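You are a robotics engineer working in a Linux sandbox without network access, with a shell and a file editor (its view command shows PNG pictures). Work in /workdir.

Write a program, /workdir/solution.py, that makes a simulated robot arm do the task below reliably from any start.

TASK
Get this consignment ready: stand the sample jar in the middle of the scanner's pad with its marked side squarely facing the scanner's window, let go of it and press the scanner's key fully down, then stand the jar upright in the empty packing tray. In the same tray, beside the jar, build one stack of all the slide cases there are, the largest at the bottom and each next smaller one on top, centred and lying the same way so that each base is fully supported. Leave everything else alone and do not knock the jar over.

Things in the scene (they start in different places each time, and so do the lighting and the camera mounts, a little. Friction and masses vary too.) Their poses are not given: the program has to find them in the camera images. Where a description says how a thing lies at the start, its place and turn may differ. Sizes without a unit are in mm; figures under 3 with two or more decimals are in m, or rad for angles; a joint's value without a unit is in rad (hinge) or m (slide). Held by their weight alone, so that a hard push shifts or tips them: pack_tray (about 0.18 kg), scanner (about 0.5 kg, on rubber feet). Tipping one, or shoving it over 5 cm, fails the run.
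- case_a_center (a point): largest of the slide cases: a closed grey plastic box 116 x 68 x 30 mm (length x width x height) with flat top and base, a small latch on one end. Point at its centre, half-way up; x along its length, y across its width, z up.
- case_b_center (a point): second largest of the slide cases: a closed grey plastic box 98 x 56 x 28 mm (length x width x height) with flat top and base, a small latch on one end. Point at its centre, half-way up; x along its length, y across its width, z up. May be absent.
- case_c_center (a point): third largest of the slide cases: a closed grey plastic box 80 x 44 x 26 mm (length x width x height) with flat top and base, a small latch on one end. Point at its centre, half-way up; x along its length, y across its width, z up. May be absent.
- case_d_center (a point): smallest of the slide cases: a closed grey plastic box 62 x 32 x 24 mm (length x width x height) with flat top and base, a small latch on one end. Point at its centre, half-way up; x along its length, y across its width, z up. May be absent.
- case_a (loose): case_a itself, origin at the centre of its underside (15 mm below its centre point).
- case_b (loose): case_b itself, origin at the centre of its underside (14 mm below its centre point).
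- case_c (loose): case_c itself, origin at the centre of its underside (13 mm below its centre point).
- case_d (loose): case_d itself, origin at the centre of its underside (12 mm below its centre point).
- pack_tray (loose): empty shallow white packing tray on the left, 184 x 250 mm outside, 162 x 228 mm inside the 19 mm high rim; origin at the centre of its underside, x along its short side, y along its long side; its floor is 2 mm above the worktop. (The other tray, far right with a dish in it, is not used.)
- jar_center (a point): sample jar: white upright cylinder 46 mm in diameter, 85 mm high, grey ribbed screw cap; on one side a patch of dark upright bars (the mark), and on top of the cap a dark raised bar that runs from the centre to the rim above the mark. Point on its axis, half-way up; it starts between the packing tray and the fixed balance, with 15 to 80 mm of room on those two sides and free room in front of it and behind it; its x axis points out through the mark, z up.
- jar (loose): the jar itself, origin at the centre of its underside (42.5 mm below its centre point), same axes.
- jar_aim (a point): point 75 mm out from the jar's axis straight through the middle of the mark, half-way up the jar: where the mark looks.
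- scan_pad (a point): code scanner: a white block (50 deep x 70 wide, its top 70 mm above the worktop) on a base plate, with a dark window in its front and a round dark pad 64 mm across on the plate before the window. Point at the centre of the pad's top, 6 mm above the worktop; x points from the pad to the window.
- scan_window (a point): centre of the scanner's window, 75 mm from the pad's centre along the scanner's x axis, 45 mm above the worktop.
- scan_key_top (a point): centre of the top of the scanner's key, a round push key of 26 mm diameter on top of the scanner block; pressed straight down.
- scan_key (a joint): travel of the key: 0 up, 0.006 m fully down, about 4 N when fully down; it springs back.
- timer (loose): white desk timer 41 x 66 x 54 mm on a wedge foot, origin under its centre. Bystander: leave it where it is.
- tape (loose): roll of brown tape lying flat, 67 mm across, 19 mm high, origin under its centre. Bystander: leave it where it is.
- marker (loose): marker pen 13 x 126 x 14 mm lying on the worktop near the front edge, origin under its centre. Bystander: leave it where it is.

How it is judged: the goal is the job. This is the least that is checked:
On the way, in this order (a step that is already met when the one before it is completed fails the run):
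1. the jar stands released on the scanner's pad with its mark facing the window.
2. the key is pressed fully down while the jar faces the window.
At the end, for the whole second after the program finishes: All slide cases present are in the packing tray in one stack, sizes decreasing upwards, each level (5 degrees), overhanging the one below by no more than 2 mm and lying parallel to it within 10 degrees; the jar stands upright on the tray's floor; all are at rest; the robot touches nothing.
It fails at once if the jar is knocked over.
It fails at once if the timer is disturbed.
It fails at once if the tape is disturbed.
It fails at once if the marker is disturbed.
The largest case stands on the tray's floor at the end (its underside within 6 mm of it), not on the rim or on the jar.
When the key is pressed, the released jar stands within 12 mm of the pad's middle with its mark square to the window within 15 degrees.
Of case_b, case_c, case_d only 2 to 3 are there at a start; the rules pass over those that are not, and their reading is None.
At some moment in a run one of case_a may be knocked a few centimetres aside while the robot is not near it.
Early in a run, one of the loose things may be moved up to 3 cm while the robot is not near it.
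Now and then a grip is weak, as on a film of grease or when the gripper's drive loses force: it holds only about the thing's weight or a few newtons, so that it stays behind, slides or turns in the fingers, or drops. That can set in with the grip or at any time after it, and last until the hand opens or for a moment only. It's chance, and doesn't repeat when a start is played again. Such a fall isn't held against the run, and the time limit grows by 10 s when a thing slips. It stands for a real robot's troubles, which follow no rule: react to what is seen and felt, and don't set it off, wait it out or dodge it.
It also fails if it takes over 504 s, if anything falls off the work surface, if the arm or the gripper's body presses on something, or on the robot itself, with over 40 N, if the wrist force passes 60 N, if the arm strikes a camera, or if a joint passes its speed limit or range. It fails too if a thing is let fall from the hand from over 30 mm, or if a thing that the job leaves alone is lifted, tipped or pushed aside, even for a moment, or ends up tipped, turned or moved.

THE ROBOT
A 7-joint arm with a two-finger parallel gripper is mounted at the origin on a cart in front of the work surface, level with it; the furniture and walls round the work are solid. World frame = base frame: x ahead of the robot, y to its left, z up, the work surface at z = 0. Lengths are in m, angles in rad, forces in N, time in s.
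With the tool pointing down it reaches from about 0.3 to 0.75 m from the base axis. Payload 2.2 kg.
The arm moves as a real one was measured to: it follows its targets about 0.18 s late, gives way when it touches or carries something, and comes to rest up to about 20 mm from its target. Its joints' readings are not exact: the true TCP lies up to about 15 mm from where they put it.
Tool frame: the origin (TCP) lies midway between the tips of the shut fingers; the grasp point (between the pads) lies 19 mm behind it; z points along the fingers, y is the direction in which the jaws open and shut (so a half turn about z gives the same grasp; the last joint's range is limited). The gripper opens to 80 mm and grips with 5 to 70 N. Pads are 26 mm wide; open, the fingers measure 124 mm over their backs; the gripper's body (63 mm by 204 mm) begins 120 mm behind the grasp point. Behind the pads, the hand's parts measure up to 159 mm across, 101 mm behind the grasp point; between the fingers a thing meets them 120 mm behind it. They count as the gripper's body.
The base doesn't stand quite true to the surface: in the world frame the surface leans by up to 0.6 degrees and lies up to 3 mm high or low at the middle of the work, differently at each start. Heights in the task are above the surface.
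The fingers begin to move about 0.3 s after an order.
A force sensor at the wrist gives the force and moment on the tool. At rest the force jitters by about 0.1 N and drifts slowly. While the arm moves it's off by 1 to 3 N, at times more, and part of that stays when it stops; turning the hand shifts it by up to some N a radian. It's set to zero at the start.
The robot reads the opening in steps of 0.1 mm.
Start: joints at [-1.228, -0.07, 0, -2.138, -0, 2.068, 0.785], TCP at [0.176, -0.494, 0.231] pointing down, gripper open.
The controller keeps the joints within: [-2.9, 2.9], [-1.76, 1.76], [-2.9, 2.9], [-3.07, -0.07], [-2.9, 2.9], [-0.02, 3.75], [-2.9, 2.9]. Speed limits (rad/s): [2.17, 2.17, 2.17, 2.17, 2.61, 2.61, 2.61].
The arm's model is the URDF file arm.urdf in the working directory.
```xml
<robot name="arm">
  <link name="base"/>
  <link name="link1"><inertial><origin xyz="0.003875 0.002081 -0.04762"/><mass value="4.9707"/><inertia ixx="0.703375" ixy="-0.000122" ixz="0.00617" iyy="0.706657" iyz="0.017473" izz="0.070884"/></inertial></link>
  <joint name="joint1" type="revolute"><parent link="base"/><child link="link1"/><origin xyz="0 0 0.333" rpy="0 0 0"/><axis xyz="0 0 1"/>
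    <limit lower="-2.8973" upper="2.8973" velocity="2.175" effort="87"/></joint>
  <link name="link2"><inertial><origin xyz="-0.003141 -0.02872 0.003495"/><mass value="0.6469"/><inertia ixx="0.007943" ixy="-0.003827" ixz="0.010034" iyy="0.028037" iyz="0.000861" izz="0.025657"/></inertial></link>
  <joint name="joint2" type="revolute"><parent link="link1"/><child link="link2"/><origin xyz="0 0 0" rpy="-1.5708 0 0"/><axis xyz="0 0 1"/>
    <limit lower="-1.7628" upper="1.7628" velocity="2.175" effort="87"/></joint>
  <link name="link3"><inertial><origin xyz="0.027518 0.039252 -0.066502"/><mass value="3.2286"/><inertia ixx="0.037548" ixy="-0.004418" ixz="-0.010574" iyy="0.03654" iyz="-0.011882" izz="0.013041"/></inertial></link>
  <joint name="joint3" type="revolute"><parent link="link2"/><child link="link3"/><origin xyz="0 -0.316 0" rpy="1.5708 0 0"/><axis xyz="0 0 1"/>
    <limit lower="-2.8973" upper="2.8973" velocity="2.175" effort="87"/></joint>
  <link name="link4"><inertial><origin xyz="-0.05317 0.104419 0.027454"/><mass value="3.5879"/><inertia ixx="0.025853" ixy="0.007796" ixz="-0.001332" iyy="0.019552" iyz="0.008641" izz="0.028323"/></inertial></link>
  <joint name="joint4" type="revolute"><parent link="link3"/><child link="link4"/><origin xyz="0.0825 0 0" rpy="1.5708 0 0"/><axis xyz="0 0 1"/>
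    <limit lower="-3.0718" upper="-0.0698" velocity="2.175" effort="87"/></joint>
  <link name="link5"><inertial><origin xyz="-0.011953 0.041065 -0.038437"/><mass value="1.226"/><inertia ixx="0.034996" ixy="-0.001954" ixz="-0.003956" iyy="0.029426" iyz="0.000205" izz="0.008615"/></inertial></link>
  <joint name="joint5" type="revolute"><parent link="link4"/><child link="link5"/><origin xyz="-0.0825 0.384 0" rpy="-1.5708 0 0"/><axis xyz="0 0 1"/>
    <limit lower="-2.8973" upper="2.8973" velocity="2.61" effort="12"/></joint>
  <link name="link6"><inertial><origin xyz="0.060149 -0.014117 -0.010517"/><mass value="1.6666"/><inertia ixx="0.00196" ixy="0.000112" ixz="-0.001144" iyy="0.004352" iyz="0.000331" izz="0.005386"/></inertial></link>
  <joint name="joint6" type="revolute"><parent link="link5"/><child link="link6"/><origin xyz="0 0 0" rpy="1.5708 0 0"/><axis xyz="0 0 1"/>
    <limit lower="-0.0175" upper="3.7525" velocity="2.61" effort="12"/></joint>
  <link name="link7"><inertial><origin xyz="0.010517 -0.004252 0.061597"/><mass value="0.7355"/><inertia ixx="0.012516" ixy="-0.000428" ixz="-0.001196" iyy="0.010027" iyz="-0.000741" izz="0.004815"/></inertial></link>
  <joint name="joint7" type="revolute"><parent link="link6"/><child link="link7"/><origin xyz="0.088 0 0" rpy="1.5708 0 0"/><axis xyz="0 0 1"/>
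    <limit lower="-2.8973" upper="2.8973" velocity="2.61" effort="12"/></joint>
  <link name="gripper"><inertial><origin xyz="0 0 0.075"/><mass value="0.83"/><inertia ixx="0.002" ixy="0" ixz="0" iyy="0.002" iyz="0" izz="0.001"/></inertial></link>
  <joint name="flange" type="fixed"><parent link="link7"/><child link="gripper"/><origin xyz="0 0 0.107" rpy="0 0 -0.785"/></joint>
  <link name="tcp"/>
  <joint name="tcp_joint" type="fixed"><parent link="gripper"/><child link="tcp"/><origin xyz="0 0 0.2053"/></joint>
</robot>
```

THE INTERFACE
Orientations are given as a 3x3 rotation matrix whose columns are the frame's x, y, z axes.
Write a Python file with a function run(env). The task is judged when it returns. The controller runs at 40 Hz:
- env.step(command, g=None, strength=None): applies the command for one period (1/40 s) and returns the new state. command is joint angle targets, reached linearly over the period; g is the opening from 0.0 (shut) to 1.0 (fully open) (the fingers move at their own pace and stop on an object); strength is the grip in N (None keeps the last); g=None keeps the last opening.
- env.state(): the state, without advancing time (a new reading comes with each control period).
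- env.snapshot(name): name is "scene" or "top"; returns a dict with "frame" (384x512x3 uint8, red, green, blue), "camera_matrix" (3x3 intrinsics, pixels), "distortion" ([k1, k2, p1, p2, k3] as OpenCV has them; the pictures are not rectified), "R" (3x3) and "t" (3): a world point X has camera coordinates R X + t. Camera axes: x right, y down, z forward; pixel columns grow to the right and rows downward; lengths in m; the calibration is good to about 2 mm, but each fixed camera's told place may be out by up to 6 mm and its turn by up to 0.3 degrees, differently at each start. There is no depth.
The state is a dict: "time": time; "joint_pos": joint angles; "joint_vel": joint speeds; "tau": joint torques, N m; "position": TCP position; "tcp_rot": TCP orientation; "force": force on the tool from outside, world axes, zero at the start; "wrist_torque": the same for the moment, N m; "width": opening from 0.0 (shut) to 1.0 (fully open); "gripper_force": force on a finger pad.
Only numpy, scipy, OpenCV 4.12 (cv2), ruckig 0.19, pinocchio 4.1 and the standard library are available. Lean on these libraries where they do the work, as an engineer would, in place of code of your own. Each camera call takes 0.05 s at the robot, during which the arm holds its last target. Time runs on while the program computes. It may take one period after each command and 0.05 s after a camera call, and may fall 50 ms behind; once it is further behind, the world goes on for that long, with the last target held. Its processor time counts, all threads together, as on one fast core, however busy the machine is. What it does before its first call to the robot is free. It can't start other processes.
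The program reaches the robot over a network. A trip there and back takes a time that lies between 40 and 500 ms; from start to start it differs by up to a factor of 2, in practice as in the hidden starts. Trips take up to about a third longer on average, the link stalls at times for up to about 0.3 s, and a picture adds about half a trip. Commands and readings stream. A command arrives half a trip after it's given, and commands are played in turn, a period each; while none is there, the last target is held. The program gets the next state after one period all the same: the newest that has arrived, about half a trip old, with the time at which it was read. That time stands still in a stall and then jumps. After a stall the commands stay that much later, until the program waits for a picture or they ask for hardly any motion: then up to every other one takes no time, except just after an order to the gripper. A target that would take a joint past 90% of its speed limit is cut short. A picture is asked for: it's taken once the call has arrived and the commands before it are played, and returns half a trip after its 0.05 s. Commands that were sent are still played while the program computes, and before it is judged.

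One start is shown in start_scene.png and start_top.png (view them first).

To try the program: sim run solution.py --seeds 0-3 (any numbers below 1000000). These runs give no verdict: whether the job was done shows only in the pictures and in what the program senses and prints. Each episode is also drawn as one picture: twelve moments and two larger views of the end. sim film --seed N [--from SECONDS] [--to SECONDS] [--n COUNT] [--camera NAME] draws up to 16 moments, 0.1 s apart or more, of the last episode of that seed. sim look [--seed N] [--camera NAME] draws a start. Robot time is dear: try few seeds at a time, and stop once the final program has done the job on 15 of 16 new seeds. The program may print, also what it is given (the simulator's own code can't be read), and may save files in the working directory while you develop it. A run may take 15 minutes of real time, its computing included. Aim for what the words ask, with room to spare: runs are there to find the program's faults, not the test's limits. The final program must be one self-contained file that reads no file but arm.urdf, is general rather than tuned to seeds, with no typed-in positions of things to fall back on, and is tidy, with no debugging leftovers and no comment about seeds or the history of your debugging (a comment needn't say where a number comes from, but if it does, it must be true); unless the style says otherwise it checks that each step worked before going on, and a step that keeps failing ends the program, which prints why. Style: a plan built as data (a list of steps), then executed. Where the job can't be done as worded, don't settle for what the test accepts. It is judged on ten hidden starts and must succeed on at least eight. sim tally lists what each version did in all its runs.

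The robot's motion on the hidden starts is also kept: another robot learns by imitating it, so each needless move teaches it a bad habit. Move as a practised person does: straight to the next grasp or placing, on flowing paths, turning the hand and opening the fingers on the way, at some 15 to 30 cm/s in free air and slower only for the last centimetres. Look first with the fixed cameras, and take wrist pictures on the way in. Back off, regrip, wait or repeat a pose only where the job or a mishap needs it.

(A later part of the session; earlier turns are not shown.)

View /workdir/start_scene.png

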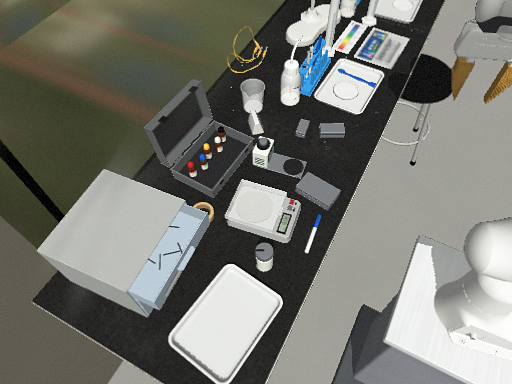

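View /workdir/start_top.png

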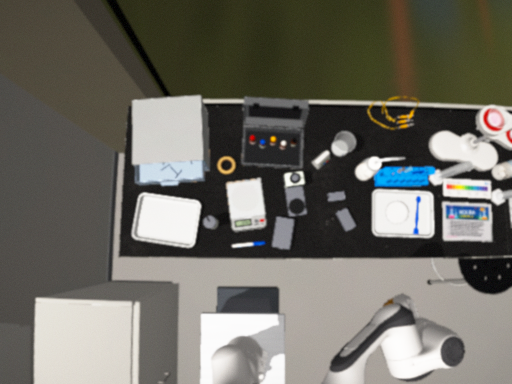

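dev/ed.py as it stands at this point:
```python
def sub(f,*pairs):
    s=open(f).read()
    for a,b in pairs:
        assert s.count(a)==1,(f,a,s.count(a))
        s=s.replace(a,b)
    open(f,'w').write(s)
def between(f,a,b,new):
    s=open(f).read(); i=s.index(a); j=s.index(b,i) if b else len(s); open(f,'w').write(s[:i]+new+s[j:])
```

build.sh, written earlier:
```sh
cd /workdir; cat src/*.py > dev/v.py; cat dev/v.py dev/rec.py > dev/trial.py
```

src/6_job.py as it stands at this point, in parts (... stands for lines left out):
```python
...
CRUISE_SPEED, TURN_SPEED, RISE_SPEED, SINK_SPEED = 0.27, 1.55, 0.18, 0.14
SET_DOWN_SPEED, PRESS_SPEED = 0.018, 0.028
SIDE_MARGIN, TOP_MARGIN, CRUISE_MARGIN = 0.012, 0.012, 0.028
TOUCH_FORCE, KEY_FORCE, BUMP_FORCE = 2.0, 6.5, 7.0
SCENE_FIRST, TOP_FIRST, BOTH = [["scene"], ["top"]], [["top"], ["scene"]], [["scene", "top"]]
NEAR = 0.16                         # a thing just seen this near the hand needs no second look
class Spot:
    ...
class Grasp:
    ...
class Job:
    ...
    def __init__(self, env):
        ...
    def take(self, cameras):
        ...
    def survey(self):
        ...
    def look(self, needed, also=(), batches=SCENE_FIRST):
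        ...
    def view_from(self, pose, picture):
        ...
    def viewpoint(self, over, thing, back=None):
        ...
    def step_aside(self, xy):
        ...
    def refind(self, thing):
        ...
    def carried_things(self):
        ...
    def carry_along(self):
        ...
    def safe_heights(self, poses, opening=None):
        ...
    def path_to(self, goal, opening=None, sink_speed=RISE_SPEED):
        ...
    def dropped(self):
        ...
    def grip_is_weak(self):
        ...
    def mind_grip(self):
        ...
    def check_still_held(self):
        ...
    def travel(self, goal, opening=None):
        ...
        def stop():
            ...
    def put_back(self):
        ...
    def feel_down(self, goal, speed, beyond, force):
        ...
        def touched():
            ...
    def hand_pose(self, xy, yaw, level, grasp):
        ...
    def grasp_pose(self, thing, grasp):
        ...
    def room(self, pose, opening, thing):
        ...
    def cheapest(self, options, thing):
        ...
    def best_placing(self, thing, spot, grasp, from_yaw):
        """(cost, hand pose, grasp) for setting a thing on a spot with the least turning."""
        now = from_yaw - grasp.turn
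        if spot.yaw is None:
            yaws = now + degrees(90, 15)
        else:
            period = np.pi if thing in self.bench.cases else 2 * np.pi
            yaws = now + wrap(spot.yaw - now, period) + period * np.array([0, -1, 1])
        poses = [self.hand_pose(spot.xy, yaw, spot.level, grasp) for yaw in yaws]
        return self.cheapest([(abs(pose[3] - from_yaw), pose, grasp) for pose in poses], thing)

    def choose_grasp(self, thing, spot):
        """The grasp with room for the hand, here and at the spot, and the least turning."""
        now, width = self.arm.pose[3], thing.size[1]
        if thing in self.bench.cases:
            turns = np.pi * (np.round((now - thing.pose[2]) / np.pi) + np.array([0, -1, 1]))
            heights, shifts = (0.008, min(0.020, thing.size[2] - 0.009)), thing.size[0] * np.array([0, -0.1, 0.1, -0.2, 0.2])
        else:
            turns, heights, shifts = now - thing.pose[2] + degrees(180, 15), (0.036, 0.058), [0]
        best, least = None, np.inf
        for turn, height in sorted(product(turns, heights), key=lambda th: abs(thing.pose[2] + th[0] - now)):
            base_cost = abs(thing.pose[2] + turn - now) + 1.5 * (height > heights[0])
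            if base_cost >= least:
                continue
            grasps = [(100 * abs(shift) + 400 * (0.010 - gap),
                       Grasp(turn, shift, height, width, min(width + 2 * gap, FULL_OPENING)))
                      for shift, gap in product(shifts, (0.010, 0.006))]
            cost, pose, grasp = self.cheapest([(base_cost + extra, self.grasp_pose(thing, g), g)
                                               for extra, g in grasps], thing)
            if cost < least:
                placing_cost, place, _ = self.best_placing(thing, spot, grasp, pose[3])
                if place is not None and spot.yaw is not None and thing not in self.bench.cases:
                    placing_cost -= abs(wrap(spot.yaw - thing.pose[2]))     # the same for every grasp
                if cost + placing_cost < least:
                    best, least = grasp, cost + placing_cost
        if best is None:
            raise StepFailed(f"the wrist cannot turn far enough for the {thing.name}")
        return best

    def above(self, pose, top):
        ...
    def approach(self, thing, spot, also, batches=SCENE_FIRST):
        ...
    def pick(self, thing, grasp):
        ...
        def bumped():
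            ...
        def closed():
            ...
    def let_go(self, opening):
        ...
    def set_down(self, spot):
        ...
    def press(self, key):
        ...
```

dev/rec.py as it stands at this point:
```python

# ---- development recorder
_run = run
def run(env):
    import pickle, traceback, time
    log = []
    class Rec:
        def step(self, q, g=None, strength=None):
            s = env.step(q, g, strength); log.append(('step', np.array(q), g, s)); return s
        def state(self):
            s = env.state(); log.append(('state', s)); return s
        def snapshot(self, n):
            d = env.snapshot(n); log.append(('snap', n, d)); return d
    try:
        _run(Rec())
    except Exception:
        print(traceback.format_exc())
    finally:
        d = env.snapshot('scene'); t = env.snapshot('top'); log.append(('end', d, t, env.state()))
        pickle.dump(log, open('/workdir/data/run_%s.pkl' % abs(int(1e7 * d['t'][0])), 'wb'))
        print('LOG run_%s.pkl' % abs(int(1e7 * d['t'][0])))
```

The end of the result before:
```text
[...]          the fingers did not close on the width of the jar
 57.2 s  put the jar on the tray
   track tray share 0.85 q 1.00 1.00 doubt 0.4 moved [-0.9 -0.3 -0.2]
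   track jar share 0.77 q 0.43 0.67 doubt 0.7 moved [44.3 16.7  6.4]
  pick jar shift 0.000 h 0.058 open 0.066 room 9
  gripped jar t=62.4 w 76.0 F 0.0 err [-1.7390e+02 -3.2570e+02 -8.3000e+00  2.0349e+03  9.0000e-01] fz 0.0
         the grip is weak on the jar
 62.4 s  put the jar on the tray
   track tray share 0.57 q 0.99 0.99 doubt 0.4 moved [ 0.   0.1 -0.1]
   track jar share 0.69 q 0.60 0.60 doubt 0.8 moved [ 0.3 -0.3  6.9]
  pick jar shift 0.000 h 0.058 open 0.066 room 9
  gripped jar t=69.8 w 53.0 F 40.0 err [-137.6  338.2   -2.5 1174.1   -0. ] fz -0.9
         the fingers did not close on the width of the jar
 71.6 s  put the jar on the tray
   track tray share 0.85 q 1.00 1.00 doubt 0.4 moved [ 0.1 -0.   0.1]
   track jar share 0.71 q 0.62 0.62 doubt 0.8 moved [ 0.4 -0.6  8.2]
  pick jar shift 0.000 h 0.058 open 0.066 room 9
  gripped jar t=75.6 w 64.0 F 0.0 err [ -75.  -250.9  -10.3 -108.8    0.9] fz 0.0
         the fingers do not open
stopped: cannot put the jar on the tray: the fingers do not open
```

```bash
cd /workdir; python3 - <<'E'
import sys; sys.path.insert(0,'dev')
from ed import *
sub('src/6_job.py',("[(abs(pose[3] - from_yaw), pose, grasp) for pose in poses]","[(abs(pose[3] - from_yaw) / 2, pose, grasp) for pose in poses]"),
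("placing_cost -= abs(wrap(spot.yaw - thing.pose[2]))  ","placing_cost -= abs(wrap(spot.yaw - thing.pose[2])) / 2"))
s=open('dev/rec.py').read()
s=s.replace("        print('LOG","""        S = [(l[2], l[3]) for l in log if l[0] == 'step']; t0 = None; w = None; n = 0
        for g, s in S:
            F = s['gripper_force']
            if t0 is None and g == 0 and F > 35: t0 = s['time']; n += 1
            if t0 is not None and w is None and F < 24 and g == 0: w = s
            if w is not None and (F > 30 or g > 0 or s['width'] < w['width'] - .1):
                print('WEAK %.2f s after grip at t=%.1f, lasted %.2f, %s, pos %s' % (w['time'] - t0, w['time'], s['time'] - w['time'], 'back' if F > 30 else 'opened' if g > 0 else 'DROPPED', s['position'].round(3)))
                if F <= 30: t0 = None
                w = None
            if g > 0 and F < 5: t0 = None
        print('GRIPS', n)
        print('LOG""")
s=s.replace("'/workdir/data/run_%s.pkl' % abs(int(1e7 * d['t'][0]))","'/workdir/data/' + name").replace("print('LOG run_%s.pkl' % abs(int(1e7 * d['t'][0])))","print('LOG', name)")
s=s.replace("        pickle.dump","        name = 'run_%d_%d.pkl' % (abs(int(1e5 * d['t'][0])), len(log))\n        pickle.dump")
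open('dev/rec.py','w').write(s)
E
sh build.sh; mkdir -p logs; time sim run dev/trial.py --seeds 2-5 > logs/r1.txt; cat logs/r1.txt | cut -c1-150
```

```text
seed 2: ran (87.63 s, 1.21 s of it while the program computed)
  peaks (forces smoothed over 0.04 s; joint_speed as a share of its limit): {'wrist_N': 16.71, 'joint_speed': 0.46}
  printed:
      0.8 s  put the jar on the scanner
      look ['scene', 'top'] t=5.7 hand q 0.84 corr [-1.   1.3 -0.8  1.7  0.7] err [-0.2 -0.6  0.4 -0.3 -0.5] load 0.00
       track jar share 1.00 q 0.97 0.97 doubt 0.3 moved [ 1.8  1.5 -7.3]
      pick jar shift 0.000 h 0.036 open 0.066 room 34
      gripped jar t=8.1 w 43.2 F 40.0 err [ 0.1 -0.8  0.6 -0.2 -0.4] fz 0.2
      look ['scene'] t=11.0 hand q 0.71 corr [ 0.8 -0.4  0.5  0.1 -1.9] err [-2.2  1.  -3.  -0.3  6.8] load 1.71
       track scanner share 0.53 q 0.97 0.97 doubt 0.5 moved [ 0.7  1.6 -0. ]
      set jar t=12.6 err [-0.3 -0.2  0.2  0.8  1.2] ref -9.3 fz 1.3 room 20
     13.3 s  press the scanner's key
      look ['scene'] t=15.3 hand q 0.75 corr [-0.1  0.4  0.4 -0.4  0.2] err [-1.3  1.1 -0.6  0.4  3.3] load 0.00
       track scanner share 0.59 q 0.97 0.97 doubt 0.5 moved [-0.4  0.4  0.1]
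       track tray share 0.81 q 1.00 1.00 doubt 0.4 moved [ 1.3  1.6 -0. ]
       track jar share 1.00 q 0.85 0.85 doubt 0.5 moved [ 0.1 -0.  -7.6]
      on pad [ 0.5 -0.5] 0.1
      key travel 4.6 bottom -3.6 F 7.5
     17.1 s  put the jar on the tray
      pick jar shift 0.000 h 0.036 open 0.066 room 19
      gripped jar t=20.2 w 43.2 F 38.0 err [-1.  -0.  -0.1 -0.4  2.7] fz 1.6
      look ['top'] t=24.4 hand q 0.69 corr [-0.3 -0.6 -1.4 -0.6  0.7] err [-1.4 -2.5 -3.2 -0.9  6.9] load 1.49
       track tray share 0.70 q 1.00 1.00 doubt 0.7 moved [-0.5  1.1  0.2]
      set jar t=25.9 err [-0.1 -1.5  1.2  1.4  2. ] ref -10.2 fz 1.7 room 15
     26.8 s  put the case_a on the tray
      look ['scene'] t=31.6 hand q 0.83 corr [ 1.3  1.8 -0.   1.2  1.1] err [ 0.4  0.3  1.7  0.8 -1.4] load 0.00
       track case_a share 0.72 q 0.90 0.90 doubt 0.5 moved [ 0.6  1.4 -0.1]
       track case_c share 0.86 q 0.97 0.97 doubt 0.6 moved [0.8 1.3 0.1]
       track case_d share 1.00 q 0.95 0.95 doubt 0.5 moved [1.  1.1 0.3]
       track tray share 0.81 q 1.00 1.00 doubt 0.4 moved [ 0.  -0.3 -0.2]
       track jar share 1.00 q 0.88 0.88 doubt 0.5 moved [-0.8  3.2  3.8]
      pick case_a shift 0.000 h 0.008 open 0.080 room 52
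      gripped case_a t=33.3 w 65.4 F 40.0 err [ 0.5  0.4  0.8  2.  -0.8] fz 0.3
      set case_a t=37.0 err [-0.5 -1.2  3.3 -0.7  3.5] ref -4.4 fz 1.2 room 14
     37.8 s  put the case_c on the case_a
      look ['scene'] t=41.7 hand q 0.96 corr [-1.7 -0.9  0.6  0.9  0.2] err [0.1 1.  0.  1.  1.6] load 0.00
       track case_c share 0.70 q 0.96 0.96 doubt 0.6 moved [0.2 0.  0.4]
       track case_d share 1.00 q 0.97 0.97 doubt 0.5 moved [0.1 0.  0.1]
       track tray share 0.81 q 1.00 1.00 doubt 0.4 moved [ 0.  0. -0.]
       track case_a share 1.00 q 0.80 0.80 doubt 0.7 moved [ 2.5 -0.3  0.1]
       track jar share 1.00 q 0.85 0.85 doubt 0.5 moved [0.1 0.  1.3]
      pick case_c shift 0.000 h 0.008 open 0.064 room 65
      gripped case_c t=43.4 w 41.5 F 40.0 err [-0.1  0.1  0.1  0.5  1.1] fz -0.1
      look ['scene'] t=47.1 hand q 0.85 corr [ 0.3  0.7 -0.5  0.1  0.2] err [-0.5 -1.2 -1.5 -1.   3.1] load 0.77
       track case_a share 0.59 q 0.91 0.91 doubt 0.9 moved [ 3.  -1.   0.2]
      set case_c t=48.6 err [ 0.5 -0.8  1.4 -0.8 -0.7] ref -7.5 fz 1.0 room 31
     49.4 s  put the case_d on the case_c
      look ['scene'] t=52.8 hand q 0.92 corr [-0.5 -0.   0.2 -2.1  1. ] err [0.4 1.1 0.9 0.8 1.2] load 0.00
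       track case_d share 0.63 q 0.94 0.94 doubt 0.6 moved [ 0.8 -0.4 -0.3]
       track tray share 0.81 q 1.00 1.00 doubt 0.4 moved [ 0.1  0.  -0. ]
       track case_a share 0.93 q 0.35 0.92 doubt 0.7 moved [ 21.4 -12.3   0.9]
       track jar share 1.00 q 0.86 0.86 doubt 0.5 moved [ 0.1 -0.1  1.4]
       track case_c share 1.00 q 0.53 0.72 doubt 0.7 moved [-23.4  19.5   0.1]
     52.8 s  put the case_a on the tray
      look ['scene'] t=55.8 hand q 0.85 corr [ 0.7  0.5 -0.2 -1.5 -1. ] err [ 0.1 -0.9  0.2 -0.5  0.5] load 0.00
       track tray share 0.69 q 1.00 1.00 doubt 0.4 moved [ 0.2 -0.4 -0. ]
       track case_a share 0.35 q 0.92 0.92 doubt 0.7 moved [ 0.1 -0.3  0.1]
       track jar share 1.00 q 0.86 0.86 doubt 0.5 moved [ 0.2 -0.5  1.2]
       track case_c share 1.00 q 0.72 0.72 doubt 0.7 moved [ 0.1 -0.2 -0.1]
      pick case_a shift 0.000 h 0.02 open 0.080 room 10
      gripped case_a t=57.9 w 65.2 F 40.0 err [ 0.2 -0.9  0.4 -0.5  0.1] fz 0.1
      set case_a t=62.8 err [-1.2 -1.5 -0.2  0.4  2.9] ref -12.0 fz 3.3 room 20
     63.6 s  put the case_c on the case_a
      look ['scene'] t=65.0 hand q 0.96 corr [ 0.5  0.1 -0.1 -0.4 -0.2] err [ 1.1 -0.2 -1.1  0.6  1.6] load 0.00
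       track tray share 0.37 q 1.00 1.00 doubt 0.5 moved [ 0.  -0.5  0.1]
       track case_a share 0.00 q 0.00 0.00 doubt 20.0 moved [0. 0. 0.]
       track jar share 1.00 q 0.85 0.85 doubt 0.5 moved [-0.  -0.3  1.7]
       track case_c share 0.50 q 1.00 1.00 doubt 0.9 moved [ 1.8 -1.2 -0.1]
      pick case_c shift 0.000 h 0.008 open 0.064 room 20
      gripped case_c t=66.2 w 64.0 F 14.0 err [ 0.1 -1.2 18.1 -1.1 -0.1] fz 23.6
             a finger struck something beside the case_c
     67.1 s  put the case_c on the case_a
      look ['scene'] t=68.4 hand q 0.89 corr [ 0.2 -0.3  0.1 -0.  -0.3] err [ 0.9 -0.2 -0.8 -1.2  1.6] load 0.00
       track tray share 0.30 q 1.00 1.00 doubt 0.5 moved [ 0.  -0.5  0.2]
       track case_a share 0.00 q 0.00 0.00 doubt 20.0 moved [0. 0. 0.]
       track jar share 0.69 q 0.88 0.88 doubt 0.6 moved [ 0.3 -0.3  1.2]
       track case_c share 0.21 q 1.00 1.00 doubt 1.2 moved [ 1.4 -1.6 -0.6]
      pick case_c shift 0.000 h 0.008 open 0.064 room 19
      gripped case_c t=70.1 w 42.5 F 38.7 err [-0.  -1.3  0.3 -1.6  1. ] fz 0.5
      set case_c t=72.2 err [ 0.3 -1.1  0.1 -0.4  0.2] ref -9.8 fz 1.8 room 32
     73.0 s  put the case_d on the case_c
      look ['scene'] t=76.5 hand q 0.92 corr [-0.6 -0.  -0.2 -0.9  0.4] err [-0.   0.   0.8  0.3  1.4] load 0.00
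       track case_d share 0.61 q 0.94 0.94 doubt 0.6 moved [ 0.1 -0.4  0.1]
       track tray share 0.81 q 1.00 1.00 doubt 0.4 moved [-0.3  0.4 -0.3]
       track case_a share 0.91 q 0.84 0.84 doubt 0.7 moved [-0.2 -0.6  0. ]
       track jar share 1.00 q 0.88 0.88 doubt 0.5 moved [-0.5 -0.   0.7]
       track case_c share 1.00 q 0.18 0.71 doubt 0.8 moved [-40.1   1.8 -89.5]
     76.5 s  put the case_c on the case_a
      look ['scene'] t=79.5 hand q 0.86 corr [ 0.1 -0.1  0.   1.  -0.3] err [ 0.6 -1.3  0.6 -0.6 -0.3] load 0.00
       track tray share 0.59 q 1.00 1.00 doubt 0.4 moved [-0.1 -0.2 -0. ]
       track case_a share 0.45 q 0.78 0.78 doubt 0.9 moved [-0.4 -0.8  0.1]
       track jar share 1.00 q 0.85 0.85 doubt 0.5 moved [-0.  -0.1  0. ]
       track case_c share 0.90 q 0.80 0.80 doubt 0.8 moved [ 0.1 -0.3 -0.2]
      pick case_c shift 0.000 h 0.008 open 0.064 room 15
      gripped case_c t=80.8 w 64.0 F 6.4 err [ 1.3 -1.1 17.2 -1.2 -1.3] fz 10.2
             a finger struck something beside the case_c
     81.8 s  put the case_c on the case_a
      look ['scene'] t=83.0 hand q 0.90 corr [0.3 0.1 0.1 0.3 0. ] err [ 1.   0.  -0.7  0.4  0.6] load 0.00
       track tray share 0.46 q 1.00 1.00 doubt 0.4 moved [ 0. -0. -0.]
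       track case_a share 0.28 q 0.84 0.84 doubt 1.1 moved [-1.1 -1.2 -0.4]
       track jar share 1.00 q 0.85 0.85 doubt 0.5 moved [-0.  -0.1 -0.1]
       track case_c share 0.47 q 0.90 0.90 doubt 0.8 moved [ 0.1 -0.1 -0.5]
      pick case_c shift 0.000 h 0.008 open 0.064 room 15
      gripped case_c t=84.0 w 64.0 F 6.5 err [ 1.3 -0.  16.2  0.4 -4.9] fz 11.9
             a finger struck something beside the case_c
    stopped: cannot put the case_c on the case_a: a finger struck something beside the case_c
    WEAK 1.18 s after grip at t=71.3, lasted 0.97, opened, pos [0.534 0.283 0.047]
    GRIPS 6
    LOG run_49176_3026.pkl
seed 3: ran (59.91 s, 3.12 s of it while the program computed)
  peaks (forces smoothed over 0.04 s; joint_speed as a share of its limit): {'wrist_N': 14.86, 'joint_speed': 0.54}
  printed:
      1.2 s  put the jar on the scanner
      look ['scene', 'top'] t=6.5 hand q 0.86 corr [-0.5  1.5 -0.6  2.6 -2.2] err [-0.1 -0.4  0.7 -0.6 -1. ] load 0.00
       track jar share 0.67 q 0.75 0.75 doubt 0.6 moved [1.4 0.5 1.6]
      pick jar shift 0.000 h 0.036 open 0.066 room 11
      gripped jar t=8.8 w 43.2 F 40.0 err [ 0.1 -0.6  1.1 -0.4 -0.9] fz 0.5
      look ['scene'] t=12.0 hand q 0.93 corr [-2.2  1.8 -1.1  0.5  7. ] err [-1.4  1.1 -3.2 -0.6  5.7] load 2.17
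       track scanner share 0.65 q 0.89 0.89 doubt 0.5 moved [ 1.9  2.2 -0.1]
      set jar t=13.6 err [ 0.3 -0.2  2.1  0.4 -0.9] ref -9.8 fz 1.4 room 22
     14.4 s  press the scanner's key
      look ['scene'] t=16.9 hand q 0.84 corr [ 0.5  0.8 -0.6  0.6  0.6] err [-19.3   2.4  -5.3  -3.2  46.7] load 0.00
       track scanner share 0.60 q 0.08 0.68 doubt 0.7 moved [ 27.1 -20.5   9.6]
       track tray share 0.77 q 1.00 1.00 doubt 0.4 moved [ 2.2  3.5 -0. ]
       track jar share 1.00 q 0.22 0.22 doubt 1.1 moved [  6.1  -4.3 -16.9]
      look ['top'] t=17.8 hand q 0.82 corr [-0.2 -0.8 -0.  -0.1  0. ] err [-19.2   2.4  -5.3  -3.2  46.9] load 0.00
       track jar share 1.00 q 0.19 0.19 doubt 1.0 moved [  5.1  -4.1 -13. ]
      on pad [-26.5  20.6] 15.1
     17.8 s  put the jar on the scanner
      look ['scene', 'top'] t=20.9 hand q 1.00 corr [ 0.3  0.5 -0.  -1.  -0.1] err [-0.2  0.4 -5.3  0.9  6.2] load 0.00
       track case_a share 1.00 q 0.95 0.95 doubt 0.3 moved [ 2.8  2.7 -0.1]
       track case_b share 1.00 q 0.88 0.88 doubt 0.6 moved [ 3.   2.8 -0.5]
       track case_d share 0.90 q 0.98 0.98 doubt 0.4 moved [ 3.   3.1 -0.3]
       track tray share 1.00 q 1.00 1.00 doubt 0.3 moved [-0.5  0.3  0. ]
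       track jar share 1.00 q 0.25 0.25 doubt 0.8 moved [  3.4  -4.2 -13.8]
        cand [0.046 0.046 0.085] 0.46 0.0 [ 0.587 -0.22   0.96   0.006 -0.079  0.043] 0.39 [0.0017 0.0017 0.1335 0.0029 0.0211 0.0238]
        cand [0.046 0.046 0.085] 0.46 0.024 [ 0.577 -0.21   1.1    0.007  0.061 -0.019] 0.31 [0.0013 0.0017 0.1357 0.0024 0.0185 0.0182]
        cand [0.046 0.046 0.085] 0.46 0.048 [ 0.571 -0.217  0.793  0.036 -0.009  0.097] 0.19 [0.0019 0.0025 0.1366 0.0048 0.0265 0.0182]
        cand [0.046 0.046 0.085] 0.39 0.0 [ 0.703 -0.219 -0.728  0.008  0.107 -0.207] 0.61 [0.0012 0.0015 0.1234 0.0017 0.0264 0.0244]
        cand [0.046 0.046 0.085] 0.39 0.024 [ 0.704 -0.221 -1.709 -0.008  0.135  0.072] 0.59 [0.0013 0.0019 0.1312 0.0017 0.0189 0.0253]
        cand [0.046 0.046 0.085] 0.39 0.048 [ 0.7   -0.212 -1.306  0.006  0.153  0.11 ] 0.59 [0.0012 0.0019 0.1332 0.0017 0.0112 0.0358]
        cand [0.046 0.046 0.085] 0.31 0.0 [ 0.704 -0.22  -1.823 -0.009  0.101  0.12 ] 0.57 [0.0013 0.0018 0.1428 0.0017 0.0211 0.0143]
        cand [0.046 0.046 0.085] 0.31 0.024 [ 0.695 -0.217 -1.519 -0.     0.089  0.203] 0.55 [0.0015 0.0019 0.1459 0.0016 0.0234 0.0228]
        cand [0.046 0.046 0.085] 0.31 0.048 [ 0.689 -0.222 -1.714  0.055  0.132  0.044] 0.37 [0.0015 0.0024 0.1479 0.0023 0.0193 0.0312]
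        cand [0.085 0.046 0.046] 0.33 0.0 [ 0.641 -0.223 -1.316  0.019  0.052  0.05 ] 0.47 [0.0036 0.0028 0.0206 0.0041 0.1482 0.0614]
        cand [0.085 0.046 0.046] 0.33 0.024 [ 6.450e-01 -2.430e-01 -1.381e+00  1.000e-03 -2.500e-02 -4.120e-01] 0.47 [0.0056 0.0033 0.0304 0.0044 0.22
        cand [0.085 0.046 0.046] 0.33 0.048 [ 0.636 -0.233 -1.649  0.058  0.131 -0.155] 0.39 [0.0055 0.0051 0.0362 0.0045 0.2351 0.1041]
        cand [0.085 0.046 0.046] 0.29 0.0 [ 0.574 -0.232 -1.521  0.008 -0.098 -0.018] 0.32 [0.005  0.0025 0.0237 0.006  0.2129 0.0987]
        cand [0.085 0.046 0.046] 0.29 0.024 [ 0.575 -0.23  -1.561  0.014 -0.077  0.002] 0.37 [0.0056 0.0023 0.0184 0.005  0.2293 0.0777]
        cand [0.085 0.046 0.046] 0.29 0.048 [ 0.573 -0.222 -1.532  0.008 -0.06   0.418] 0.45 [0.005  0.003  0.029  0.0054 0.2016 0.0855]
        cand [0.085 0.046 0.046] 0.28 0.0 [ 0.692 -0.209 -1.482  0.035  0.023  0.125] 0.61 [0.0048 0.003  0.0223 0.0041 0.2105 0.0519]
        cand [0.085 0.046 0.046] 0.28 0.024 [ 0.696 -0.21  -1.476  0.036  0.17   0.108] 0.55 [0.0048 0.0031 0.0221 0.0044 0.2152 0.0538]
        cand [0.085 0.046 0.046] 0.28 0.048 [ 0.687 -0.211 -1.514  0.035 -0.232  0.102] 0.64 [0.0043 0.003  0.0216 0.0042 0.1676 0.0493]
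      refound [0.046 0.046 0.085] [ 0.703 -0.219 -0.728  0.008  0.107 -0.207]
      pick jar shift 0.000 h 0.036 open 0.066 room 3
      gripped jar t=24.5 w 57.7 F 8.9 err [ 0.7 -0.8  5.   0.5 -3.6] fz 11.8
             a finger struck something beside the jar
     25.5 s  put the jar on the scanner
      look ['scene', 'top'] t=28.0 hand q 0.89 corr [ 0.2 -0.1 -1.2  0.5 -0.3] err [ 0.3 -1.9 -2.3 -0.2  2.2] load 0.00
       track jar share 0.04 q 0.00 0.00 doubt 20.0 moved [0. 0. 0.]
      look ['scene', 'top'] t=31.1 hand q 0.99 corr [ 0.5 -0.2  0.4  1.2 -0.3] err [-0.1 -0.4 -1.3  0.6  2.3] load 0.00
       track case_a share 1.00 q 0.89 0.89 doubt 0.4 moved [ 0.   0.  -0.1]
       track case_b share 0.86 q 0.92 0.92 doubt 0.6 moved [ 1.4 -0.5 -0.2]
       track case_d share 1.00 q 0.97 0.97 doubt 0.5 moved [ 0.1 -1.   0.1]
       track tray share 1.00 q 1.00 1.00 doubt 0.3 moved [ 0.  -0.3 -0. ]
       track jar share 0.05 q 0.00 0.00 doubt 20.0 moved [0. 0. 0.]
        cand [0.046 0.046 0.085] 0.4 0.0 [ 0.577 -0.214 -0.985  0.    -0.023  0.054] 0.31 [0.0014 0.0016 0.1271 0.0019 0.0125 0.0207]
        cand [0.046 0.046 0.085] 0.4 0.024 [ 5.78e-01 -2.12e-01 -1.08e+00  9.00e-03 -1.00e-03  5.30e-02] 0.3 [0.0014 0.0017 0.1241 0.0016 0.0125 0.022
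        cand [0.046 0.046 0.085] 0.4 0.048 [ 0.582 -0.218 -1.058  0.011  0.019 -0.05 ] 0.34 [0.002  0.0023 0.1598 0.0016 0.0209 0.028 ]
        cand [0.046 0.046 0.085] 0.3 0.0 [ 0.7   -0.215  1.038  0.008 -0.169 -0.085] 0.58 [0.0011 0.0018 0.1331 0.0017 0.0157 0.0304]
        cand [0.046 0.046 0.085] 0.3 0.024 [ 0.7   -0.215  0.048  0.012 -0.049 -0.194] 0.56 [0.0011 0.0017 0.119  0.0019 0.0291 0.0119]
        cand [0.046 0.046 0.085] 0.3 0.048 [ 0.704 -0.217  1.373  0.011 -0.249 -0.05 ] 0.63 [0.0013 0.0018 0.1411 0.0017 0.0147 0.0417]
        cand [0.046 0.046 0.085] 0.28 0.0 [ 0.708 -0.246 -0.288 -0.012 -0.069 -0.234] 0.6 [0.0013 0.0019 0.1436 0.0017 0.035  0.0162]
        cand [0.046 0.046 0.085] 0.28 0.024 [ 0.698 -0.253 -0.78  -0.011 -0.108 -0.218] 0.64 [0.0012 0.0014 0.1125 0.0016 0.0235 0.0178]
        cand [0.046 0.046 0.085] 0.28 0.048 [ 0.69  -0.223 -0.774  0.055  0.154 -0.102] 0.37 [0.0013 0.0025 0.1549 0.0023 0.0255 0.0321]
        cand [0.085 0.046 0.046] 0.33 0.0 [ 0.648 -0.244 -1.375  0.003  0.101 -0.452] 0.45 [0.0046 0.004  0.0298 0.0043 0.2066 0.0973]
        cand [0.085 0.046 0.046] 0.33 0.024 [ 0.641 -0.23  -1.318  0.015 -0.    -0.081] 0.43 [0.0057 0.0052 0.0358 0.0053 0.2321 0.1369]
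        cand [0.085 0.046 0.046] 0.33 0.048 [ 0.638 -0.228 -1.573  0.041  0.024 -0.003] 0.39 [0.006  0.0053 0.0367 0.0055 0.2294 0.1209]
        cand [0.085 0.046 0.046] 0.28 0.0 [ 0.689 -0.212 -1.476  0.034 -0.138  0.08 ] 0.54 [0.0044 0.0027 0.0189 0.0041 0.1848 0.042 ]
< truncated lines 180-262 >
...a finger struck something beside the jar
      9.1 s  put the jar on the scanner
      look ['scene', 'top'] t=11.3 hand q 0.83 corr [ 0.2  0.6 -1.2 -0.   0.6] err [ -0.7   2.    1.2 -18.1  -1. ] load 0.00
       track jar share 0.06 q 0.33 0.33 doubt 2.0 moved [ 3.7 -0.3 -0.1]
      look ['scene', 'top'] t=14.4 hand q 0.87 corr [-0.7 -0.3  0.   2.8  2.7] err [ 0.5  1.6  0.5 -0.6 -1.3] load 0.00
       track case_a share 1.00 q 0.91 0.91 doubt 0.4 moved [2.9 2.1 0. ]
       track case_c share 1.00 q 0.91 0.91 doubt 0.4 moved [ 3.   1.6 -0.2]
       track case_d share 0.55 q 0.93 0.93 doubt 0.6 moved [ 3.5  0.7 -0.1]
       track jar share 1.00 q 0.23 0.90 doubt 0.3 moved [-7.9 16.3 -1.8]
       track tray share 1.00 q 0.98 0.98 doubt 0.3 moved [ 2.9  4.3 -0.1]
      pick jar shift 0.000 h 0.036 open 0.066 room 30
      gripped jar t=17.9 w 43.2 F 40.0 err [-0.1 -0.2  1.1 -3.  -0.7] fz 1.7
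             the grip on the jar went weak
     19.7 s  put the jar on the scanner
      look ['scene', 'top'] t=22.2 hand q 0.86 corr [-0.2  1.1 -1.1 -0.7  0.6] err [-0.6  0.8  1.4 -2.2 -1.3] load 0.00
       track jar share 0.13 q 1.00 1.00 doubt 1.1 moved [-1.3  0.2 -3.5]
      pick jar shift 0.000 h 0.036 open 0.066 room 29
      gripped jar t=24.2 w 42.5 F 40.0 err [-0.1  0.1  1.2 -3.8 -1. ] fz 0.6
             the grip on the jar went weak
     25.9 s  put the jar on the scanner
      look ['scene', 'top'] t=28.2 hand q 0.89 corr [ 0.1 -0.3  0.6  0.3 -0.1] err [-0.3  0.9  1.5  0.1 -1. ] load 0.00
       track jar share 0.04 q 0.00 0.00 doubt 20.0 moved [0. 0. 0.]
      look ['scene', 'top'] t=31.2 hand q 0.87 corr [-0.1 -0.3  0.6  0.1  0.5] err [ 0.4  1.5  0.6 -0.6 -1.4] load 0.00
       track case_a share 1.00 q 0.91 0.91 doubt 0.4 moved [ 0.3  0.4 -0. ]
       track case_c share 1.00 q 0.93 0.93 doubt 0.4 moved [0.3 0.3 0.1]
       track case_d share 0.75 q 0.95 0.95 doubt 0.5 moved [0.2 1.2 0.4]
       track jar share 1.00 q 0.89 0.89 doubt 0.3 moved [-0.5 -0.  -1.1]
       track tray share 1.00 q 0.98 0.98 doubt 0.3 moved [0.1 0.3 0. ]
      pick jar shift 0.000 h 0.036 open 0.066 room 28
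      gripped jar t=34.6 w 42.7 F 40.4 err [-0.  -0.2  1.3 -2.6 -0.9] fz 1.6
      look ['scene'] t=38.0 hand q 0.93 corr [-0.3  0.1 -0.9 -0.9  0.2] err [-1.8  2.5 -3.8 -1.6  9.2] load 1.73
       track scanner share 0.74 q 0.95 0.95 doubt 0.5 moved [ 4.2  2.7 -0. ]
      set jar t=39.4 err [-0.4  1.4  2.1 -0.7  3.1] ref -8.4 fz 2.1 room 21
     40.3 s  press the scanner's key
      look ['scene'] t=42.5 hand q 0.93 corr [ 0.1 -0.  -0.3 -0.7  0.1] err [-1.   1.6 -0.9 -1.   3.8] load 0.00
       track scanner share 0.57 q 0.95 0.95 doubt 0.6 moved [ 0.1  0.4 -0.2]
       track tray share 0.86 q 1.00 1.00 doubt 0.4 moved [ 0.9  0.2 -0. ]
       track jar share 1.00 q 0.95 0.95 doubt 0.5 moved [ 0.2 -0.3 -6.3]
      on pad [-0.4  0.6] -1.6
      key travel 5.2 bottom -5.4 F 6.7
     44.4 s  put the jar on the tray
      pick jar shift 0.000 h 0.036 open 0.066 room 21
      gripped jar t=47.6 w 42.5 F 40.0 err [-0.6  1.6 -0.2 -1.4  3.1] fz 0.6
      look ['top'] t=52.4 hand q 0.73 corr [ 0.1 -0.3 -0.9 -0.9  0.2] err [-2.2 -1.9 -4.2 -2.3  8. ] load 1.67
       track tray share 0.71 q 0.95 0.95 doubt 0.7 moved [-0.5 -0.1 -0. ]
      set jar t=54.0 err [-0.9 -1.2 -3.9 -1.9  3.9] ref -12.0 fz 1.9 room 18
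     54.9 s  put the case_a on the tray
      look ['scene'] t=60.2 hand q 0.87 corr [-0.2  0.8  0.3 -1.   0.7] err [-0.2  2.4 -0.5 -0.7  3.8] load 0.00
       track case_a share 0.68 q 0.97 0.97 doubt 0.6 moved [ 0.2 -0.  -0.3]
       track case_c share 1.00 q 1.00 1.00 doubt 0.5 moved [ 0.7  0.  -0. ]
       track tray share 0.86 q 1.00 1.00 doubt 0.4 moved [0.5 0.3 0. ]
       track jar share 1.00 q 0.93 0.93 doubt 0.5 moved [-0.9  2.4  3.1]
      pick case_a shift 0.000 h 0.008 open 0.080 room 23
      gripped case_a t=61.9 w 65.4 F 36.9 err [-0.1  2.  -0.3 -1.7  2.9] fz 1.2
      set case_a t=68.1 err [-1.9 -1.5 -3.1 -2.1  5.3] ref -14.7 fz 3.0 room 13
     69.0 s  put the case_c on the case_a
      look ['scene'] t=73.2 hand q 0.86 corr [-0.  -0.1 -0.1  0.   0.1] err [ 1.8  2.8  0.2 -3.2  1. ] load 0.00
       track case_c share 0.60 q 0.93 0.93 doubt 0.6 moved [-0.7 -0.6 -1. ]
       track case_d share 1.00 q 1.00 1.00 doubt 0.6 moved [ 0.4  0.1 -0.1]
       track tray share 0.87 q 1.00 1.00 doubt 0.4 moved [-0. -0. -0.]
       track case_a share 1.00 q 0.00 0.00 doubt 20.0 moved [0. 0. 0.]
       track jar share 1.00 q 0.93 0.93 doubt 0.5 moved [-0.1 -0.   2.7]
      look ['top'] t=73.8 hand q 1.00 corr [-0.  -0.2  0.   0.  -0. ] err [ 1.9  2.7  0.2 -3.2  0.9] load 0.00
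       track case_a share 1.00 q 0.00 0.00 doubt 20.0 moved [0. 0. 0.]
     73.8 s  put the case_a on the tray
      look ['scene', 'top'] t=77.4 hand q 0.87 corr [ 0.2 -0.   0.1 -0.3  0. ] err [-0.1  1.9 -0.  -3.8 -0.1] load 0.00
       track case_c share 1.00 q 0.90 0.90 doubt 0.5 moved [0.5 1.3 1.1]
       track case_d share 1.00 q 1.00 1.00 doubt 0.5 moved [-0.3  0.5  0. ]
       track tray share 0.99 q 0.98 0.98 doubt 0.3 moved [-0.4 -0.   0. ]
       track case_a share 1.00 q 0.00 0.00 doubt 20.0 moved [0. 0. 0.]
       track jar share 1.00 q 0.90 0.90 doubt 0.4 moved [-0.1  0.1  1.8]
        cand [0.116 0.068 0.03 ] 0.3 0.0 [0.523 0.096 0.202 0.001 0.032 0.023] 0.84 [0.0006 0.0009 0.0054 0.0018 0.0204 0.0139]
        cand [0.116 0.068 0.03 ] 0.3 0.024 [0.523 0.096 0.202 0.001 0.04  0.02 ] 0.81 [0.0006 0.0009 0.0054 0.0018 0.0206 0.0134]
        cand [0.116 0.068 0.03 ] 0.3 0.048 [0.521 0.094 0.209 0.021 0.071 0.023] 0.59 [0.0006 0.0015 0.0064 0.002  0.0428 0.0174]
        cand [0.116 0.068 0.03 ] 0.16 0.0 [0.552 0.103 0.208 0.003 0.034 0.009] 0.37 [0.0196 0.0044 0.01   0.0017 0.0475 0.0243]
        cand [0.116 0.068 0.03 ] 0.16 0.024 [0.555 0.103 0.21  0.003 0.021 0.012] 0.35 [0.0015 0.0014 0.0099 0.0016 0.0475 0.0251]
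        cand [0.116 0.068 0.03 ] 0.16 0.048 [0.551 0.101 0.213 0.026 0.065 0.017] 0.26 [0.0013 0.0017 0.0094 0.0027 0.0541 0.0245]
        cand [0.116 0.068 0.03 ] 0.14 0.0 [0.536 0.17  0.206 0.005 0.086 0.029] 0.28 [0.0017 0.0025 0.0097 0.004  0.1009 0.0252]
        cand [0.116 0.068 0.03 ] 0.14 0.024 [0.537 0.17  0.209 0.006 0.102 0.027] 0.27 [0.0017 0.0024 0.0096 0.004  0.1008 0.025 ]
        cand [0.116 0.068 0.03 ] 0.14 0.048 [ 0.544  0.168  0.18   0.043  0.1   -0.226] 0.18 [0.0016 0.0023 0.0098 0.0039 0.0989 0.0279]
        cand [0.116 0.03  0.068] 0.25 0.0 [ 0.517  0.116  0.221  0.028  0.122 -0.025] 0.56 [0.001  0.0012 0.0074 0.0016 0.0168 0.0141]
        cand [0.116 0.03  0.068] 0.25 0.024 [ 0.516  0.115  0.217  0.029  0.126 -0.02 ] 0.53 [0.001  0.0012 0.007  0.0016 0.0159 0.0128]
        cand [0.116 0.03  0.068] 0.25 0.048 [ 0.517  0.115  0.223  0.029  0.114 -0.033] 0.55 [0.001  0.0012 0.0076 0.0016 0.0169 0.0124]
        cand [0.116 0.03  0.068] 0.17 0.0 [ 0.554  0.113  0.206  0.02  -0.033  0.034] 0.32 [0.0022 0.0018 0.0095 0.0015 0.0282 0.0255]
        cand [0.116 0.03  0.068] 0.17 0.024 [ 0.548  0.112  0.204  0.02  -0.03   0.013] 0.37 [0.0196 0.0045 0.0095 0.0015 0.0282 0.0233]
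        cand [0.116 0.03  0.068] 0.17 0.048 [ 0.553  0.112  0.208  0.02  -0.037  0.046] 0.28 [0.0022 0.0019 0.0098 0.0015 0.0283 0.0256]
        cand [0.116 0.03  0.068] 0.16 0.0 [ 0.574  0.064 -1.411 -0.021  0.051 -0.261] 0.49 [0.0016 0.0013 0.009  0.0024 0.0228 0.0234]
        cand [0.116 0.03  0.068] 0.16 0.024 [ 0.574  0.076 -1.381 -0.021  0.084 -0.035] 0.41 [0.0023 0.008  0.021  0.0074 0.0231 0.1206]
        cand [0.116 0.03  0.068] 0.16 0.048 [ 0.566  0.064 -1.392  0.006 -0.013 -0.154] 0.37 [0.0019 0.0019 0.0134 0.0037 0.0271 0.0375]
      refound [0.116 0.068 0.03 ] [0.523 0.096 0.202 0.001 0.032 0.023]
      pick case_a shift 0.000 h 0.02 open 0.080 room -3
      gripped case_a t=79.7 w 79.9 F 4.9 err [ 0.7  1.1 22.  -5.2 -2.5] fz 11.1
             a finger struck something beside the case_a
     80.7 s  put the case_a on the tray
      look ['scene'] t=82.1 hand q 0.78 corr [ 0.1  0.1 -0.1  0.1  0.1] err [ 0.5  2.7 -0.1 -6.5  0.3] load 0.00
       track tray share 0.86 q 1.00 1.00 doubt 0.4 moved [ 0.3 -0.  -0. ]
       track case_a share 0.61 q 0.78 0.78 doubt 0.5 moved [ 0.3 -1.3  0. ]
       track jar share 1.00 q 0.93 0.93 doubt 0.5 moved [-0.1 -0.1  2.8]
      pick case_a shift 0.000 h 0.02 open 0.080 room -4
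      gripped case_a t=83.2 w 80.1 F 4.3 err [ 0.1  1.6 23.7 -4.8 -0.8] fz 9.7
             a finger struck something beside the case_a
     84.3 s  put the case_a on the tray
      look ['scene'] t=85.8 hand q 0.80 corr [-0.2 -0.  -0.1  0.   0.1] err [ 0.5  2.6 -0.3 -3.1  0.4] load 0.00
       track tray share 0.87 q 1.00 1.00 doubt 0.4 moved [-0. -0. -0.]
       track case_a share 0.63 q 0.79 0.79 doubt 0.5 moved [0.1 0.1 0.2]
       track jar share 1.00 q 0.95 0.95 doubt 0.5 moved [-0.  -0.   2.5]
      pick case_a shift 0.000 h 0.02 open 0.080 room -4
      gripped case_a t=86.8 w 80.1 F 4.7 err [ 0.2  2.1 22.6 -4.6 -1.6] fz 10.1
             a finger struck something beside the case_a
     87.9 s  put the case_a on the tray
      look ['scene'] t=89.5 hand q 0.80 corr [ 0.1  0.5 -0.5 -0.1  0.1] err [ 0.8  2.4  0.  -2.8  0.3] load 0.00
       track tray share 0.87 q 1.00 1.00 doubt 0.4 moved [-0. -0.  0.]
       track case_a share 0.62 q 0.77 0.77 doubt 0.5 moved [-0.8  1.5 -0.5]
       track jar share 1.00 q 0.93 0.93 doubt 0.5 moved [-0.  -0.   2.5]
      pick case_a shift 0.000 h 0.02 open 0.080 room -3
      gripped case_a t=90.6 w 79.9 F 3.8 err [ 0.7  1.8 20.7 -0.7 -3.5] fz 9.7
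             a finger struck something beside the case_a
    stopped: cannot put the case_a on the tray: a finger struck something beside the case_a
    WEAK 0.31 s after grip at t=18.2, lasted 0.68, opened, pos [0.408 0.154 0.053]
    WEAK 0.24 s after grip at t=24.5, lasted 0.60, opened, pos [0.406 0.153 0.051]
    GRIPS 5
    LOG run_51026_2960.pkl
seed 5: ran (76.94 s, 1.11 s of it while the program computed)
  peaks (forces smoothed over 0.04 s; joint_speed as a share of its limit): {'wrist_N': 12.25, 'joint_speed': 0.39}
  printed:
      1.4 s  put the jar on the scanner
      look ['scene', 'top'] t=7.5 hand q 0.83 corr [-0.3  0.2 -4.   0.3  3.2] err [ 0.  -0.7 -0.4 -0.3 -0.3] load 0.00
       track jar share 0.97 q 1.00 1.00 doubt 0.4 moved [1.4 2.1 0.1]
      pick jar shift 0.000 h 0.058 open 0.066 room 2
      gripped jar t=10.3 w 42.9 F 40.0 err [ 0.  -0.8  0.2  0.6 -0. ] fz 0.3
      look ['scene'] t=14.6 hand q 0.95 corr [-0.8  0.   0.8 -0.6  0.8] err [-1.4  0.5 -2.8  0.   3.9] load 1.40
       track scanner share 0.53 q 1.00 1.00 doubt 0.5 moved [ 1.4  1.9 -0.1]
      set jar t=16.4 err [ 0.3 -0.3  0.7  0.8 -1.8] ref -14.3 fz 2.0 room 52
     17.5 s  press the scanner's key
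      look ['scene'] t=19.7 hand q 0.69 corr [ 0.2  0.1 -0.4 -0.2 -0.1] err [-0.6  1.   0.3  0.5  1.4] load 0.00
       track scanner share 0.68 q 0.97 0.97 doubt 0.5 moved [-0.1  0.4  0.3]
       track tray share 0.72 q 1.00 1.00 doubt 0.4 moved [ 1.1  3.4 -0.1]
       track jar share 1.00 q 0.87 0.87 doubt 0.5 moved [ 1.3 -0.7 -6.2]
      on pad [ 2.2 -0.7] 7.1
      key travel 4.6 bottom -6.3 F 7.7
     21.9 s  put the jar on the tray
      pick jar shift 0.000 h 0.036 open 0.066 room 37
      gripped jar t=25.1 w 43.2 F 40.0 err [-0.3 -0.1  0.3 -0.2  0.1] fz 0.6
      look ['top'] t=29.2 hand q 0.69 corr [-0.3 -0.3 -0.9 -0.5  0.2] err [-1.1 -2.  -3.  -0.7  6.2] load 1.54
       track tray share 0.72 q 1.00 1.00 doubt 0.7 moved [-0.4  0.7 -0. ]
      set jar t=30.8 err [ 0.2 -1.4  0.4 -0.9  1.5] ref -11.1 fz 2.8 room 20
     31.7 s  put the case_a on the tray
      look ['scene'] t=36.5 hand q 0.91 corr [-0.3  0.7  0.4  1.   0.8] err [0.5 0.8 0.2 0.9 0.6] load 0.00
       track case_a share 0.81 q 0.10 0.93 doubt 0.6 moved [ 63.9 -15.7  -0.3]
       track case_b share 1.00 q 0.81 0.81 doubt 0.6 moved [1.  1.7 0.1]
       track tray share 0.71 q 1.00 1.00 doubt 0.4 moved [ 0.3 -0.1 -0. ]
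       track jar share 0.92 q 0.87 0.87 doubt 0.4 moved [-0.7  1.1  1.8]
      pick case_a shift 0.000 h 0.008 open 0.080 room 48
      gripped case_a t=38.9 w 65.4 F 37.3 err [ 0.4  0.1  0.1  0.2 -0.8] fz 0.4
      set case_a t=43.7 err [ 0.5 -0.9  0.4 -1.   0.9] ref -15.2 fz 3.3 room 13
     44.7 s  put the case_b on the case_a
      look ['scene'] t=49.1 hand q 0.99 corr [-0.2  0.2  0.1 -1.   0.2] err [0.7 0.8 0.5 0.9 0.9] load 0.00
       track case_b share 0.81 q 0.89 0.89 doubt 0.6 moved [0.1 0.8 0. ]
       track tray share 0.71 q 1.00 1.00 doubt 0.4 moved [-0. -0. -0.]
       track case_a share 1.00 q 0.98 0.98 doubt 0.7 moved [1.1 1.3 0. ]
       track jar share 0.90 q 0.87 0.87 doubt 0.4 moved [-0.1 -0.1  1.2]
      pick case_b shift 0.000 h 0.008 open 0.076 room 43
      gripped case_b t=51.1 w 53.2 F 36.6 err [ 0.3 -0.1  0.6 -0.9  0.3] fz 0.2
      look ['scene'] t=55.3 hand q 0.75 corr [ 0.1 -0.4 -0.3 -0.2 -0.1] err [-1.1 -1.1 -1.9  7.4  4.7] load 1.35
       track case_a share 0.60 q 0.99 0.99 doubt 0.9 moved [1.5 0.8 0. ]
      set case_b t=57.2 err [ 0.7 -0.7  0.8 -0.7 -1. ] ref -12.9 fz 1.1 room 30
     58.2 s  put the case_c on the case_b
      look ['scene'] t=62.0 hand q 0.94 corr [ 0.2  0.3 -0.1 -0.9  0.3] err [ 0.6  0.5  1.   0.6 -0.1] load 0.00
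       track case_c share 0.75 q 0.87 0.87 doubt 0.5 moved [ 0.9  2.2 -0.3]
       track tray share 0.71 q 1.00 1.00 doubt 0.4 moved [-0.   0.1 -0. ]
       track case_a share 0.69 q 0.98 0.98 doubt 0.7 moved [1.2 2.  0.3]
       track jar share 0.90 q 0.83 0.83 doubt 0.4 moved [-0.   0.1  0.4]
       track case_b share 1.00 q 1.00 1.00 doubt 0.6 moved [ 2.6  1.9 -0. ]
      pick case_c shift 0.000 h 0.008 open 0.064 room 57
      gripped case_c t=64.2 w 40.8 F 40.0 err [ 0.9 -0.6  1.1  0.6 -0.8] fz 0.3
      look ['scene'] t=67.7 hand q 0.81 corr [-0.6  0.9 -0.7  0.5  0.3] err [-0.6 -1.3 -1.7 -0.6  3.3] load 0.80
       track case_a share 0.69 q 0.98 0.98 doubt 0.7 moved [1.5 1.3 0. ]
       track case_b share 0.49 q 0.98 0.98 doubt 0.9 moved [3.2 1.6 0.1]
      set case_c t=69.7 err [ 0.5 -0.9 -0.1 -0.8 -0.1] ref -14.3 fz 1.3 room 46
     70.7 s  withdraw and check the tray
      look ['scene'] t=73.5 hand q 0.80 corr [ 1.1 -0.3  0.2 -1.   0.1] err [-0.  -0.4  0.1  0.1  0.1] load 0.00
       track tray share 0.71 q 1.00 1.00 doubt 0.4 moved [0.  0.2 0. ]
       track case_a share 0.69 q 0.96 0.96 doubt 0.8 moved [1.4 1.8 0.3]
       track jar share 0.90 q 0.87 0.87 doubt 0.4 moved [ 0.  -0.1  0.2]
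       track case_c share 1.00 q 0.96 0.96 doubt 0.6 moved [ 2.8  0.9 -0.2]
      final case_b [ 0.7 -0.7] 0.0
      final case_c [ 0.5 -0.9] 0.0
     73.5 s  done
    GRIPS 5
    LOG run_52625_2467.pkl
seed 2 drawn, picture: /workdir/pics/film_77_2.png
seed 3 drawn, picture: /workdir/pics/film_77_3.png
seed 4 drawn, picture: /workdir/pics/film_77_4.png
seed 5 drawn, picture: /workdir/pics/film_77_5.png
4 run

real	1m49.091s
user	0m0.022s
sys	0m0.014s
```

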